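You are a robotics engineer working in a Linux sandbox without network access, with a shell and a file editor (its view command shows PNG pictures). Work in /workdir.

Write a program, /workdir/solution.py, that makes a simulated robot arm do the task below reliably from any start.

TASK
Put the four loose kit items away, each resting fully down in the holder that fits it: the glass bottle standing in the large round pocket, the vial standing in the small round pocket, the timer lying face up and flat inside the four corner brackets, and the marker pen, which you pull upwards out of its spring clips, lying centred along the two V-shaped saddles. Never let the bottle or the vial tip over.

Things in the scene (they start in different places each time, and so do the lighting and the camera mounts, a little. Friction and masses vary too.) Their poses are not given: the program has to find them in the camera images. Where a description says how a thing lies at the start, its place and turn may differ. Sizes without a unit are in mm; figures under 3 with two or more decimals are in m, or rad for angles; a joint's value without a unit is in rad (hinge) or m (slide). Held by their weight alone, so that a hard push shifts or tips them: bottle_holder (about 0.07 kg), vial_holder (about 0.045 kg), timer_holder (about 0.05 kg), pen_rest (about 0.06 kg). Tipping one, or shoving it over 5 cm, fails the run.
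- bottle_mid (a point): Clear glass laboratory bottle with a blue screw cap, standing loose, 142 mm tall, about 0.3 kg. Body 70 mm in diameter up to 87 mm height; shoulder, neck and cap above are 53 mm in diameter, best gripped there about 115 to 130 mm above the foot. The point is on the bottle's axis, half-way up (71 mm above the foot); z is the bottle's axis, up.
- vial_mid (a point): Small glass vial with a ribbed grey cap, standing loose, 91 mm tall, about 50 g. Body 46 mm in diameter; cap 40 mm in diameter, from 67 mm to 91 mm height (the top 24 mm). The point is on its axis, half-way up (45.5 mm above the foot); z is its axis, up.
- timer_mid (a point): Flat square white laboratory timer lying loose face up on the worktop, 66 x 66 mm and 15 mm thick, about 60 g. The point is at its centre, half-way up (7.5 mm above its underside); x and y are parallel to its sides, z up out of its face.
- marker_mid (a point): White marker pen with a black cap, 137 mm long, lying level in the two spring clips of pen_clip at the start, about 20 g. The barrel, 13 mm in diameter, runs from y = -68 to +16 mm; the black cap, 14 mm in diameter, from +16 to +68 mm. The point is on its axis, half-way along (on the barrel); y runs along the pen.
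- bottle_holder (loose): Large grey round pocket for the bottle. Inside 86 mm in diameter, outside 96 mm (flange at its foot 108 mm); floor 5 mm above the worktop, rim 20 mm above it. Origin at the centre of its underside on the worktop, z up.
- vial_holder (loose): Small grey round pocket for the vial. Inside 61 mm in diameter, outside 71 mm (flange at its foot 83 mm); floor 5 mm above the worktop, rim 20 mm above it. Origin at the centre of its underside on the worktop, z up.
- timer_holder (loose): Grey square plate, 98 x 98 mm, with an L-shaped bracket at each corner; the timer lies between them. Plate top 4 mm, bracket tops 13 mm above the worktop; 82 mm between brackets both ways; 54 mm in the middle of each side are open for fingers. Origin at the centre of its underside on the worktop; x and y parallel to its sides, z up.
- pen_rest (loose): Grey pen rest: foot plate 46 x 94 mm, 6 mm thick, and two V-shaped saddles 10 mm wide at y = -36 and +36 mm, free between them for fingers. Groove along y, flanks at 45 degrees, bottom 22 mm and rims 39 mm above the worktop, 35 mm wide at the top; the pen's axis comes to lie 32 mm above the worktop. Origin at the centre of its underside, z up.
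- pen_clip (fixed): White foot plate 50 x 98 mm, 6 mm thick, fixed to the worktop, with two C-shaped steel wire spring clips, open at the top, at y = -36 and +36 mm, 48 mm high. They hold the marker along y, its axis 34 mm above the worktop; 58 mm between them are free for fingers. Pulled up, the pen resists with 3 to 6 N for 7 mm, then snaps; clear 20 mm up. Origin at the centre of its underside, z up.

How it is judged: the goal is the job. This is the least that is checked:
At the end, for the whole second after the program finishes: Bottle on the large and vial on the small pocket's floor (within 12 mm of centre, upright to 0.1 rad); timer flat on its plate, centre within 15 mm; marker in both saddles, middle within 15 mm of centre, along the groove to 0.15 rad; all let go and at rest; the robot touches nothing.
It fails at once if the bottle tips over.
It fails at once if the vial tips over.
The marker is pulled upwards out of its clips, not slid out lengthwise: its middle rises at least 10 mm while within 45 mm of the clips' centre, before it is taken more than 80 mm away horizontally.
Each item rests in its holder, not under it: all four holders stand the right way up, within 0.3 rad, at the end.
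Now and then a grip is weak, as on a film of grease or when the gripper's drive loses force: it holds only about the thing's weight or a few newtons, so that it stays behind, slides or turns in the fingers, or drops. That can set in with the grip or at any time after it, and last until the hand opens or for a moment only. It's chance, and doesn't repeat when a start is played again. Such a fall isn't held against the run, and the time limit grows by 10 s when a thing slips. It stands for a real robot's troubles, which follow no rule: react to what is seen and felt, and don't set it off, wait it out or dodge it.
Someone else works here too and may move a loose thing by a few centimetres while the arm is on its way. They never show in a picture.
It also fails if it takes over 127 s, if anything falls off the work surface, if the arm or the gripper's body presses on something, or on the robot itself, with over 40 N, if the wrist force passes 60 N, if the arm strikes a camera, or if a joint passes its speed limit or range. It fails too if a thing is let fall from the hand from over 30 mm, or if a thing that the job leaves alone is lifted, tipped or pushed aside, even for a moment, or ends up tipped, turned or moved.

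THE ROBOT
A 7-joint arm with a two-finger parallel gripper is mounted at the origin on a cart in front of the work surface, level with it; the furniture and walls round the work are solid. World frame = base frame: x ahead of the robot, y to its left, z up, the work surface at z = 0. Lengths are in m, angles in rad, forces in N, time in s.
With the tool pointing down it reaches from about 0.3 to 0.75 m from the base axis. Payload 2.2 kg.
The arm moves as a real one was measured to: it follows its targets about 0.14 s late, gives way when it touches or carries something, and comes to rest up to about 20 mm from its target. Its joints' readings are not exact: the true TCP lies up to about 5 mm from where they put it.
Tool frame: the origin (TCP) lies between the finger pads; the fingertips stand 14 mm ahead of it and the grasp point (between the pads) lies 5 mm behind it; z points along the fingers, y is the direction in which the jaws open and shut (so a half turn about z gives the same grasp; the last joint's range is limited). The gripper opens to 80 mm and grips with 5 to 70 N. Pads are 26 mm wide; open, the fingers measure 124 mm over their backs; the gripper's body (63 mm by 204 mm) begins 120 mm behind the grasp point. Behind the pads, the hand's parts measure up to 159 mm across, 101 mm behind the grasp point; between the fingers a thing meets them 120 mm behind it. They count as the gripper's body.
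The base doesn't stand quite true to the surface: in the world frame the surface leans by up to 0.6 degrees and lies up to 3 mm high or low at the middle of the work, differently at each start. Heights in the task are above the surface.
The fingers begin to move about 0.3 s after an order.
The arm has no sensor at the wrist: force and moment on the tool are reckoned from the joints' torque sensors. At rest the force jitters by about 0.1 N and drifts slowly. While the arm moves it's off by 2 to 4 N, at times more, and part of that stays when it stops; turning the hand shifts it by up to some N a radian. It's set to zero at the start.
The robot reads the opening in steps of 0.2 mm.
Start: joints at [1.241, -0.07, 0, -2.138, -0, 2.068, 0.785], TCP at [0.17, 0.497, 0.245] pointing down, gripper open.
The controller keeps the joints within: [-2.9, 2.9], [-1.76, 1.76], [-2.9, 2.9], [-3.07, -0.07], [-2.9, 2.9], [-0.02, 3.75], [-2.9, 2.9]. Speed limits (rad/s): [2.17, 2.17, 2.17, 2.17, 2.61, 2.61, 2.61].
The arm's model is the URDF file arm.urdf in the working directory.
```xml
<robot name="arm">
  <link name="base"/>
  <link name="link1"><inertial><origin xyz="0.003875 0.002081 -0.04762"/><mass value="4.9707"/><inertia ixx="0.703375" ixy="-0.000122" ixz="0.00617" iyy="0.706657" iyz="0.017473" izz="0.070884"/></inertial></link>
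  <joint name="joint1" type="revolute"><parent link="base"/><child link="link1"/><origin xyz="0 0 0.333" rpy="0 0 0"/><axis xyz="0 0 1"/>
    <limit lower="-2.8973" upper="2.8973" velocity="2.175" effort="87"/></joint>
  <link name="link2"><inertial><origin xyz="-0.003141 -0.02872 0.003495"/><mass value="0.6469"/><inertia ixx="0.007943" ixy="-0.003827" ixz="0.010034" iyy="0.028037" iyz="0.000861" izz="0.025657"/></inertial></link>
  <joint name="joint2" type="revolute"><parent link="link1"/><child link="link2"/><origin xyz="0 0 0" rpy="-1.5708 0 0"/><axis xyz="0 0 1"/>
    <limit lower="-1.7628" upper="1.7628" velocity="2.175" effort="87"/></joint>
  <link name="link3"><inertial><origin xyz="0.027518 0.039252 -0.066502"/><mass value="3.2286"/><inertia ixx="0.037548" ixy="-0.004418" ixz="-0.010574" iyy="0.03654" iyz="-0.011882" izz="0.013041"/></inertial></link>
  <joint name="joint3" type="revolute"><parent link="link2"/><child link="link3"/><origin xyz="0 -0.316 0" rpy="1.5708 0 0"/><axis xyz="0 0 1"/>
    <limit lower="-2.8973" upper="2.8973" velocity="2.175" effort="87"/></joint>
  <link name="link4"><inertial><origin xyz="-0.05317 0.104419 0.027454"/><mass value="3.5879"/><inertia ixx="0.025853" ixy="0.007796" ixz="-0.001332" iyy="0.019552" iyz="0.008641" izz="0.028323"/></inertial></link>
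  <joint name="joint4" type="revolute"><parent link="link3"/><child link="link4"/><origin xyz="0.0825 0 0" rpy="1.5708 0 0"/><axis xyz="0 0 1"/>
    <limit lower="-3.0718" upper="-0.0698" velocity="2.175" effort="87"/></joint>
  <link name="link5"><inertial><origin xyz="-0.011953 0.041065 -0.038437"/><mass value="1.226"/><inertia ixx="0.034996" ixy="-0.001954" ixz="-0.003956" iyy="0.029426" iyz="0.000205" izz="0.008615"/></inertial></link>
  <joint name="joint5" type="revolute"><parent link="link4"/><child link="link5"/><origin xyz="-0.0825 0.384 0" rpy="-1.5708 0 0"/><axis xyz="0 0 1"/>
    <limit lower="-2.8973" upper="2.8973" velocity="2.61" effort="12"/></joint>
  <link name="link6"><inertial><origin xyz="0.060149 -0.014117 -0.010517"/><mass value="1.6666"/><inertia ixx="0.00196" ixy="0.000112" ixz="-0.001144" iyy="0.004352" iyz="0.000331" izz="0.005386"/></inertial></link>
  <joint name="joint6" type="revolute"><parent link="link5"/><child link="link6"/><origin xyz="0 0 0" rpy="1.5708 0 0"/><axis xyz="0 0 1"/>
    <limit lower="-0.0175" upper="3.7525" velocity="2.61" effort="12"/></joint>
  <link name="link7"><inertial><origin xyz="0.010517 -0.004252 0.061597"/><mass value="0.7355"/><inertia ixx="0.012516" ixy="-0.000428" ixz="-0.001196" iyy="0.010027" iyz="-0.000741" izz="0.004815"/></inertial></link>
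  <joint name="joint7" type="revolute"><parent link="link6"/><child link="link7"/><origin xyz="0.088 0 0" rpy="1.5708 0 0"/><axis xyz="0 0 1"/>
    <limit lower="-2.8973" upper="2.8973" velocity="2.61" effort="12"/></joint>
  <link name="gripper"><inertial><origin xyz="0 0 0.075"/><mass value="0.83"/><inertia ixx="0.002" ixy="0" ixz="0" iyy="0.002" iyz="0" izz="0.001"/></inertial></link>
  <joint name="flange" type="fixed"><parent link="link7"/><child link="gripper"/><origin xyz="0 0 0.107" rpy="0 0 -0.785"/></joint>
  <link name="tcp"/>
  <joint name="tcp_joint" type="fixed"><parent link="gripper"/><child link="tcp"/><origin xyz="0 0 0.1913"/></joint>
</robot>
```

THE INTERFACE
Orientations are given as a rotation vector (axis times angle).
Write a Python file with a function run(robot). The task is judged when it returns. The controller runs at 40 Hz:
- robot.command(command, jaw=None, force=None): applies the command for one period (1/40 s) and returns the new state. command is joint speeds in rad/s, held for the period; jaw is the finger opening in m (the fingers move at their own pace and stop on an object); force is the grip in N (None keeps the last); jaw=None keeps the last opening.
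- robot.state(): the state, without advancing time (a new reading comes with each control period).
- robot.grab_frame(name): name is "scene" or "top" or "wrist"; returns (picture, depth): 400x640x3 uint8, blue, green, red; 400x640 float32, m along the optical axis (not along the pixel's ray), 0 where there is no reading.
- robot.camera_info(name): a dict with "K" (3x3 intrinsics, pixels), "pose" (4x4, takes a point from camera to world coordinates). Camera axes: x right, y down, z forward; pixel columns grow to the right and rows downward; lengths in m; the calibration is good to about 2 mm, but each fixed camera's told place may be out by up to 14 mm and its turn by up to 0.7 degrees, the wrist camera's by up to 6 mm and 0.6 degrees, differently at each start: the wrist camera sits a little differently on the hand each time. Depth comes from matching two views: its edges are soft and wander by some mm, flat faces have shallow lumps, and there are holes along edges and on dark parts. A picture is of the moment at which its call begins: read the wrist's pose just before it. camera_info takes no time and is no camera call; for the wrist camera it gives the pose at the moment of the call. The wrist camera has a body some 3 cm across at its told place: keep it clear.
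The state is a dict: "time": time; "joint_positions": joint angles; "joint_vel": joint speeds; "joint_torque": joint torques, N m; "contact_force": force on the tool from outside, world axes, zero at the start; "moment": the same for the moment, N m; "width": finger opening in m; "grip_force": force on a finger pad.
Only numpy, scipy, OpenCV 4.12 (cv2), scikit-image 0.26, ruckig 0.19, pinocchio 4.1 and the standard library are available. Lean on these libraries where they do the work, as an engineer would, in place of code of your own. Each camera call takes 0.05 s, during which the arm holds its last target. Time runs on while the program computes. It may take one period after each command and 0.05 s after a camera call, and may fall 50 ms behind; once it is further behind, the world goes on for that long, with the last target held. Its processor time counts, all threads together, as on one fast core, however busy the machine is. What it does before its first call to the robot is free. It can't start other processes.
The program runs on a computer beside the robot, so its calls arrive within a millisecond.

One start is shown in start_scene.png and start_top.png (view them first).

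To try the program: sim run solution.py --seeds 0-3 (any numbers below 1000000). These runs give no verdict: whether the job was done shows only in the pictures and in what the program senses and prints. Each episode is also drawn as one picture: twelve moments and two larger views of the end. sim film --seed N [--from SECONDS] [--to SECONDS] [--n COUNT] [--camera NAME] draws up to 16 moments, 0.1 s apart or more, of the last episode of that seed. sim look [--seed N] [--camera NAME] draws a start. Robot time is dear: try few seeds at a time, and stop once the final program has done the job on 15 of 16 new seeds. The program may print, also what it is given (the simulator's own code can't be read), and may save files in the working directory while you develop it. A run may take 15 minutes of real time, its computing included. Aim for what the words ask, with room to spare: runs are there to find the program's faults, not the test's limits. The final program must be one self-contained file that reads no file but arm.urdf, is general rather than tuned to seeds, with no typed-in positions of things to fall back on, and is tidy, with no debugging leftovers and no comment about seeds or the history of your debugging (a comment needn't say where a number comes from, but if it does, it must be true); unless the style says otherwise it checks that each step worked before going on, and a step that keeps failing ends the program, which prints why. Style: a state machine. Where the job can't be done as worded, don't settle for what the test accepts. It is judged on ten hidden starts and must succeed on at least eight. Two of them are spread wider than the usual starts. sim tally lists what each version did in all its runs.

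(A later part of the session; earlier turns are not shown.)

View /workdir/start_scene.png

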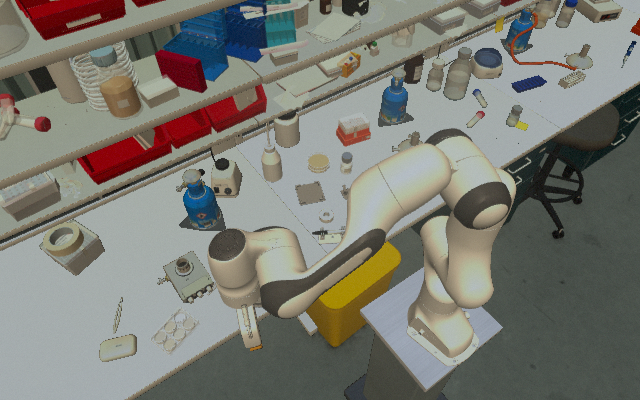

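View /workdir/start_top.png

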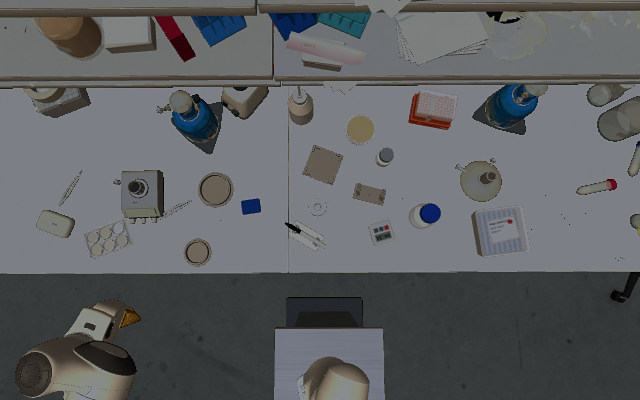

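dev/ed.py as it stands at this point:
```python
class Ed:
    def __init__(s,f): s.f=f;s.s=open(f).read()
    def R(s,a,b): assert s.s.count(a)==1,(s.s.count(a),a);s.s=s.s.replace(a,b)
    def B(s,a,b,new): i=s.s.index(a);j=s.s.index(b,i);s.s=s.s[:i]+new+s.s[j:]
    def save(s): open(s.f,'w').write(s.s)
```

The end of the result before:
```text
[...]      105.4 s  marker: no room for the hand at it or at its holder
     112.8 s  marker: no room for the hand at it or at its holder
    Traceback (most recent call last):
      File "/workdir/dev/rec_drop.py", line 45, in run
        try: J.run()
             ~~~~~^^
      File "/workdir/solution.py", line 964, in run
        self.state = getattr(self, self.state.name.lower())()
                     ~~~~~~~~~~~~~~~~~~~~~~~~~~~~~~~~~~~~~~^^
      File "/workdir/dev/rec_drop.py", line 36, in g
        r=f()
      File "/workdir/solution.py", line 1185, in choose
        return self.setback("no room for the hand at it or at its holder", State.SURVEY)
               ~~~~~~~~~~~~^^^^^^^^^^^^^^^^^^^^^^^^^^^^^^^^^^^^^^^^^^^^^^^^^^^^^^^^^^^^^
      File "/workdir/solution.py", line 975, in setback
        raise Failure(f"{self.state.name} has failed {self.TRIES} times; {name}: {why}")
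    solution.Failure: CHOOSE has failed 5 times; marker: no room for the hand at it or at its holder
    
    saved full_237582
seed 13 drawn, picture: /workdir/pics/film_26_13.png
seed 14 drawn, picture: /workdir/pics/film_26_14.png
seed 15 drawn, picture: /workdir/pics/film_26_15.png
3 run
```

```bash
cd /workdir; sim film --seed 13 --from 47.7 --to 48.9 --n 12 --camera wrist; sim film --seed 14 --from 19 --to 32.6 --n 12 --camera wrist;sim film --seed 15 --from 21.6 --to 24 --n 4 --camera wrist; python -c "
import cv2,numpy as np
cv2.imwrite('pics/a.png',np.vstack([cv2.imread('pics/'+n) for n in ('part_4_13.png','part_5_14.png','part_6_15.png')]))"
```

View /workdir/pics/a.png

```text
picture: /workdir/pics/part_4_13.png
picture: /workdir/pics/part_5_14.png
picture: /workdir/pics/part_6_15.png
```

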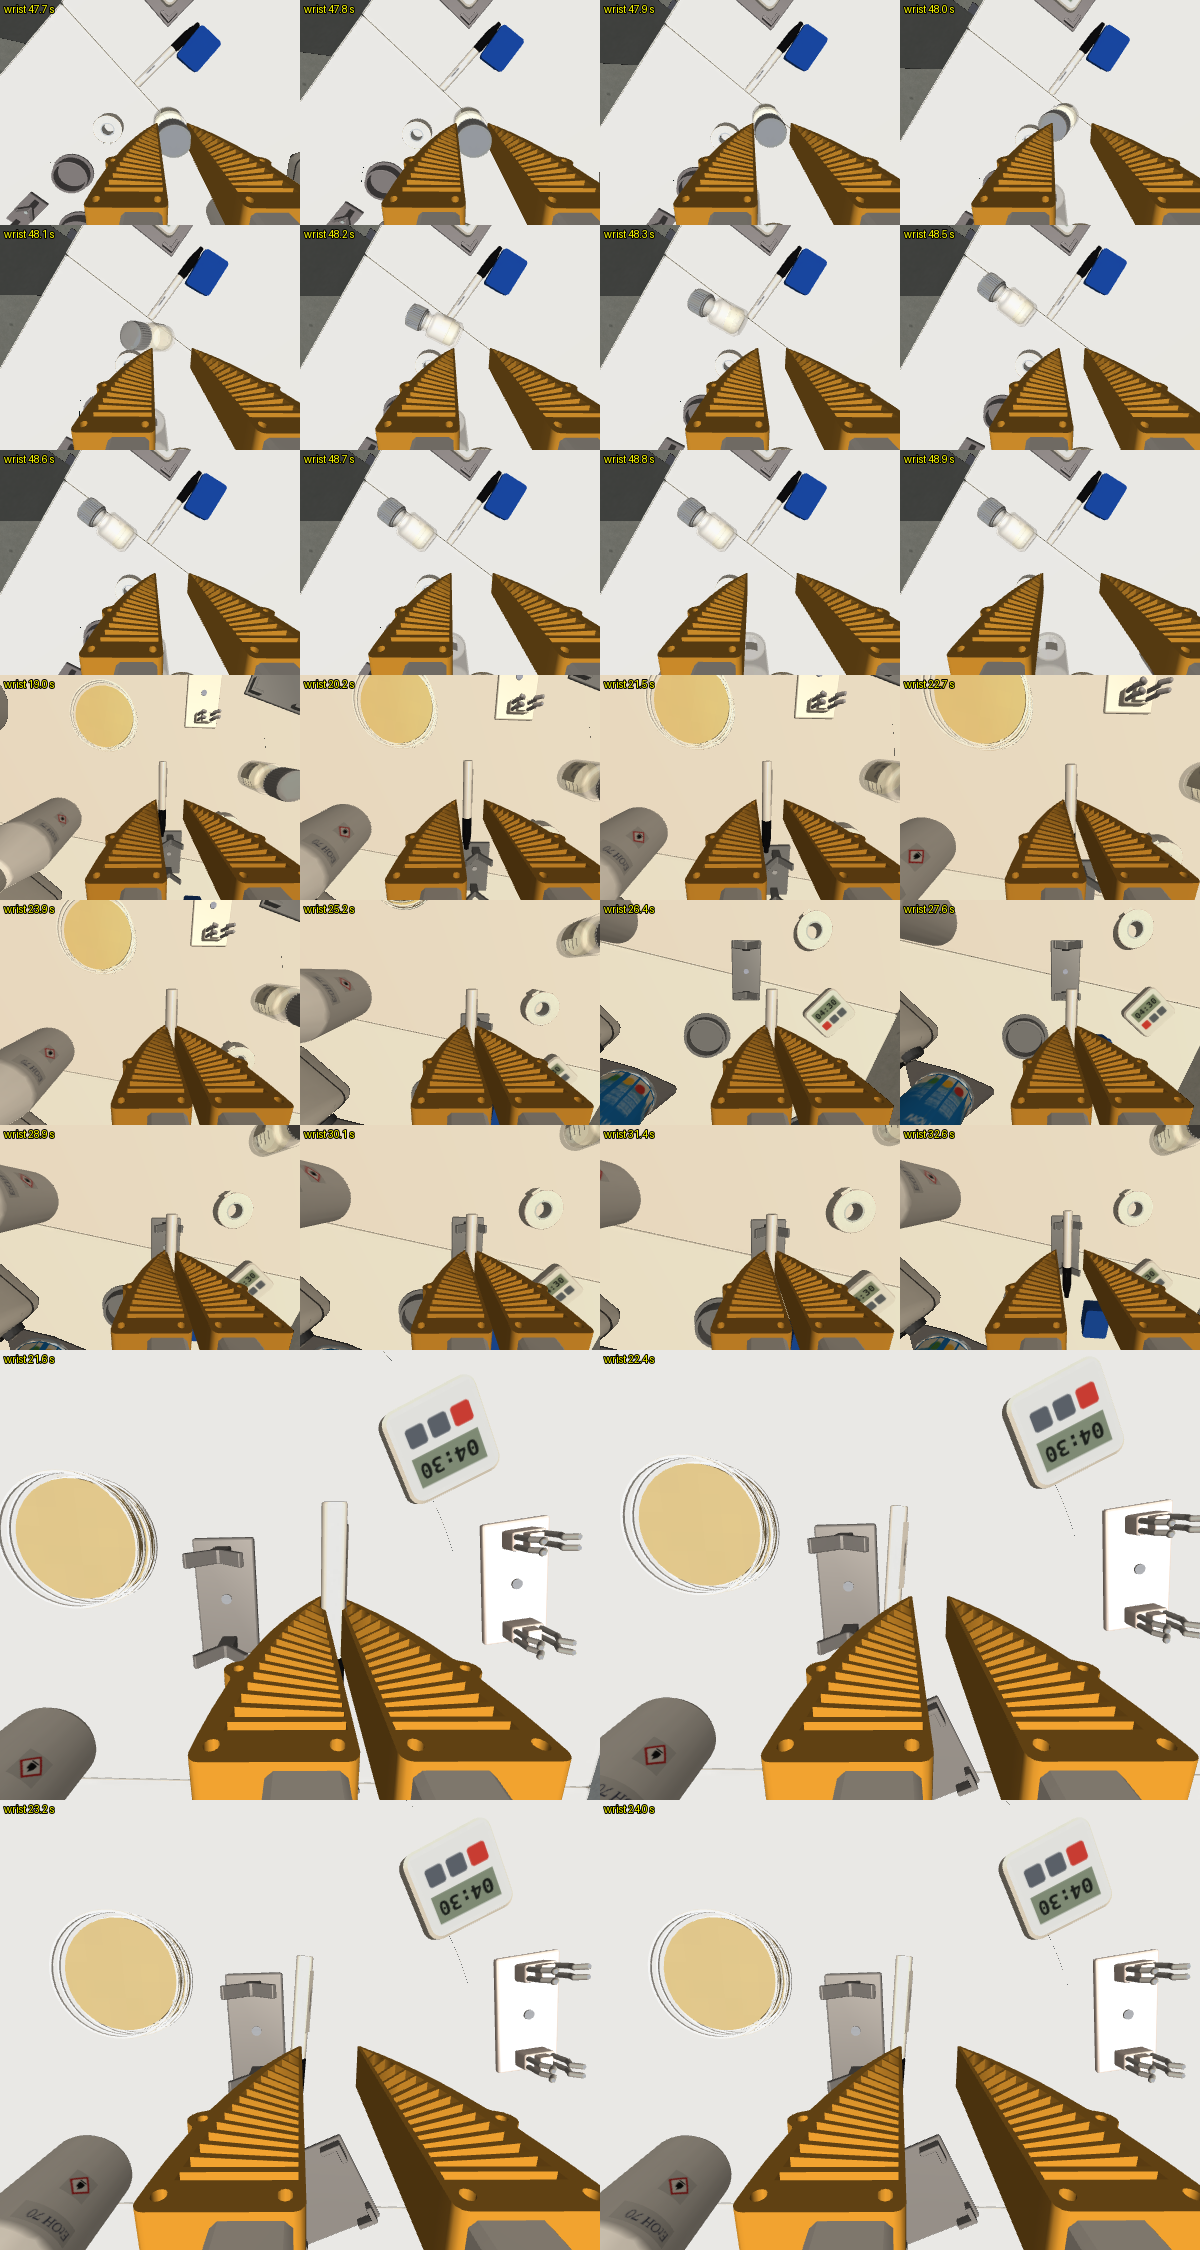

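```bash
cd /workdir; python - <<'E'
import sys;sys.path.insert(0,'dev')
from ed import Ed
e=Ed('solution.py');R,B=e.R,e.B
R("0.068, 0.005, 0.075","0.068, 0.005, 0.085");R("0.110, 0.005, 0.095","0.110, 0.005, 0.108")
R("-0.045, 0.045)","-0.045, 0.045, -0.06, 0.06)")
B("        hand = self.obstacles.clearance(poses","        risk = np.sum",'''        load = self.obstacles.load_clearance(poses, self.grip) if self.grip else np.full(len(poses), np.inf)
        if load.min() < self.needed:
            return np.inf
        hand = self.obstacles.clearance(poses, self.opening)
        if hand.min() < self.needed:
            return np.inf
''')
R("    OVER_RIM = 0.014    # a carried item above its holder's highest point\n","    MARGIN = 0.013      # between a carried item and what it passes over\n")
R("holder.top + self.OVER_RIM)","holder.top + self.MARGIN)")
B("        clear = self.places[self.item.holder].top","        if arm.line(at_height(arm.goal, z)",'''        clear = CLIP.height if self.item.name == "marker" else 0.0
        z = grip.start.bench + max(clear, grip.start.top - self.item.height) + self.MARGIN + grip.depth_below()
''')
R("load / 0.014","load / 0.013")
R('''        for yaw, gap in zip(*self.room_in_holder(item, self.way.lean)):
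            for share, side, up in itertools.product((1, 0.6), (0, -0.03, 0.03), (0, 0.03, 0.08, 0.14)):
''','''        ups = (0, 0.03, 0.08, 0.14) + ((-self.places[item.holder].top,) if item.name in TALL else ())
        for yaw, gap in zip(*self.room_in_holder(item, self.way.lean)):
            for share, side, up in itertools.product((1, 0.6), (0, -0.03, 0.03), ups):
''')
R("item.width, self.grip), 0.018)","item.width, self.grip), 0.016)")
R("        arm.settle(0.004, 0.2)\n","        arm.restart()\n        arm.settle(0.004, 0.2)\n")
R('''        if grip.place().top - grip.droop() - grip.start.top < 0.008 and self.state is State.LIFT:
            return self.setback(f"{why}, and stayed behind", State.RELEASE)
        if self.item.name == "marker" and abs(grip.tilt) < 0.6:     # on the bench it could roll away
            grip.tolerate()
''','''        if self.item.name == "marker" and abs(grip.tilt) < 0.6:
            if self.state is State.LIFT and grip.place().top - grip.start.top < 0.008:
                return self.setback(f"{why}, and stayed behind", State.RELEASE)
            grip.tolerate()     # put down on the bench, it could roll away
''')
e.save()
e=Ed('dev/rec_drop.py');e.R("J.arm.width+.012","J.item.width+.002");e.R("s.done={'timer'}","s.done={'timer','marker'}");e.R("J.item.name not in shifted","False");e.R("integers(10,45);s.events","integers(25,60);s.events");e.R("s.when=s.rng.integers(10,45)","s.when=s.rng.integers(25,60)")
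e.R("enumerate(P.shots)]","enumerate(P.shots) if 1]");e.R("(t,a,b,pack(x))","(t,a,b,pack(x) if b!='measure' else None)");e.save()
e=Ed('dev/rec.py');e.R("(t,a,b,pack(x))","(t,a,b,pack(x) if b!='measure' else None)");e.save()
E
sim run dev/rec_drop.py --seeds 13,14,16
```

```text
seed 13: ran (91.08 s, 5.58 s of it while the program computed)
  peaks (forces smoothed over 0.04 s; joint_speed as a share of its limit): {'wrist_N': 10.89, 'joint_speed': 0.72}; upsets: ['bottle was moved 32 mm at 18.5 s']
  printed:
       7.0 s  moved the wrist camera's told place by [-0.7 -3.2  5.8] mm
       8.7 s  marker: next, with 40 mm of room
      27.0 s  marker: put away, 0.6 mm off centre, -0.2 mm above its seat, tilted 0.01 and turned 0.02 rad
      27.4 s  bottle has been moved by 31 mm
      27.4 s  timer: next, with 28 mm of room
      42.7 s  timer: put away, 0.5 mm off centre, 0.7 mm above its seat, tilted 0.00 and turned 0.01 rad
      42.9 s  vial: next, with 40 mm of room
       INJECT drop vial 50.1 [0.497 0.109 0.094]
      50.7 s  vial: slid 13 mm and turned -0.00 rad in a grip of 0 N
      53.0 s  vial: next, with 40 mm of room
      59.1 s  vial: the grip faltered, but it has not moved
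      65.4 s  vial: put away, 1.0 mm off centre, 0.7 mm above its seat, tilted 0.03 and turned 0.00 rad
      65.4 s  bottle: next, with 40 mm of room
       INJECT drop bottle 71.8 [ 0.631 -0.137  0.161]
      72.4 s  bottle: slid 17 mm and turned 0.03 rad in a grip of 1 N
      76.3 s  bottle: next, with 40 mm of room
      89.5 s  bottle: put away, 1.3 mm off centre, 1.4 mm above its seat, tilted 0.00 and turned 0.00 rad
      89.5 s  all four items are in their holders
    saved full_899714
seed 14: ran (88.33 s, 5.08 s of it while the program computed)
  peaks (forces smoothed over 0.04 s; joint_speed as a share of its limit): {'wrist_N': 8.38, 'joint_speed': 0.75}
  printed:
       7.0 s  moved the wrist camera's told place by [ 1.5 -1.2  3.4] mm
       8.7 s  marker: next, with 33 mm of room
      24.8 s  marker: put away, 0.5 mm off centre, -0.1 mm above its seat, tilted 0.00 and turned 0.01 rad
      25.2 s  timer: next, with 40 mm of room
      39.2 s  timer: put away, 0.3 mm off centre, 0.7 mm above its seat, tilted 0.00 and turned 0.01 rad
      39.4 s  vial: next, with 40 mm of room
       INJECT drop vial 46.6 [0.618 0.009 0.096]
      47.2 s  vial: slid 9 mm and turned -0.05 rad in a grip of 0 N
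      49.5 s  vial: next, with 40 mm of room
      64.0 s  vial: put away, 1.7 mm off centre, 0.7 mm above its seat, tilted 0.02 and turned 0.00 rad
      64.0 s  bottle: next, with 40 mm of room
       INJECT drop bottle 71.3 [ 0.379 -0.144  0.134]
      71.9 s  bottle: slid 10 mm and turned -0.01 rad in a grip of 1 N
      74.1 s  bottle: next, with 40 mm of room
      86.8 s  bottle: put away, 2.0 mm off centre, 1.3 mm above its seat, tilted 0.01 and turned 0.00 rad
      86.8 s  all four items are in their holders
    saved full_851582
seed 16: ran (84.51 s, 5.76 s of it while the program computed)
  peaks (forces smoothed over 0.04 s; joint_speed as a share of its limit): {'wrist_N': 8.22, 'joint_speed': 0.53}; upsets: ['bottle was moved 20 mm at 4.8 s']
  printed:
       7.0 s  moved the wrist camera's told place by [2.7 0.8 6. ] mm
       8.7 s  bottle has been moved by 12 mm
       8.7 s  timer: next, with 37 mm of room
      24.0 s  timer: put away, 0.5 mm off centre, 0.7 mm above its seat, tilted 0.00 and turned 0.00 rad
      24.2 s  vial: next, with 40 mm of room
       INJECT drop vial 30.4 [0.447 0.201 0.107]
      31.0 s  vial: slid 20 mm and turned -0.10 rad in a grip of 0 N
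      34.1 s  vial: next, with 40 mm of room
      44.3 s  vial: put away, 1.8 mm off centre, 0.5 mm above its seat, tilted 0.04 and turned 0.00 rad
      44.4 s  bottle: next, with 40 mm of room
       INJECT drop bottle 51.5 [ 0.413 -0.248  0.141]
      52.2 s  bottle: slid 11 mm and turned -0.01 rad in a grip of 0 N
      54.4 s  marker: next, with 15 mm of room
      68.4 s  marker: put away, 1.2 mm off centre, -0.2 mm above its seat, tilted 0.01 and turned 0.02 rad
      68.7 s  bottle: next, with 40 mm of room
      82.9 s  bottle: put away, 1.7 mm off centre, 1.3 mm above its seat, tilted 0.01 and turned 0.00 rad
      82.9 s  all four items are in their holders
    saved full_823127
seed 13 drawn, picture: /workdir/pics/film_29_13.png
seed 14 drawn, picture: /workdir/pics/film_29_14.png
seed 16 drawn, picture: /workdir/pics/film_29_16.png
3 run
```

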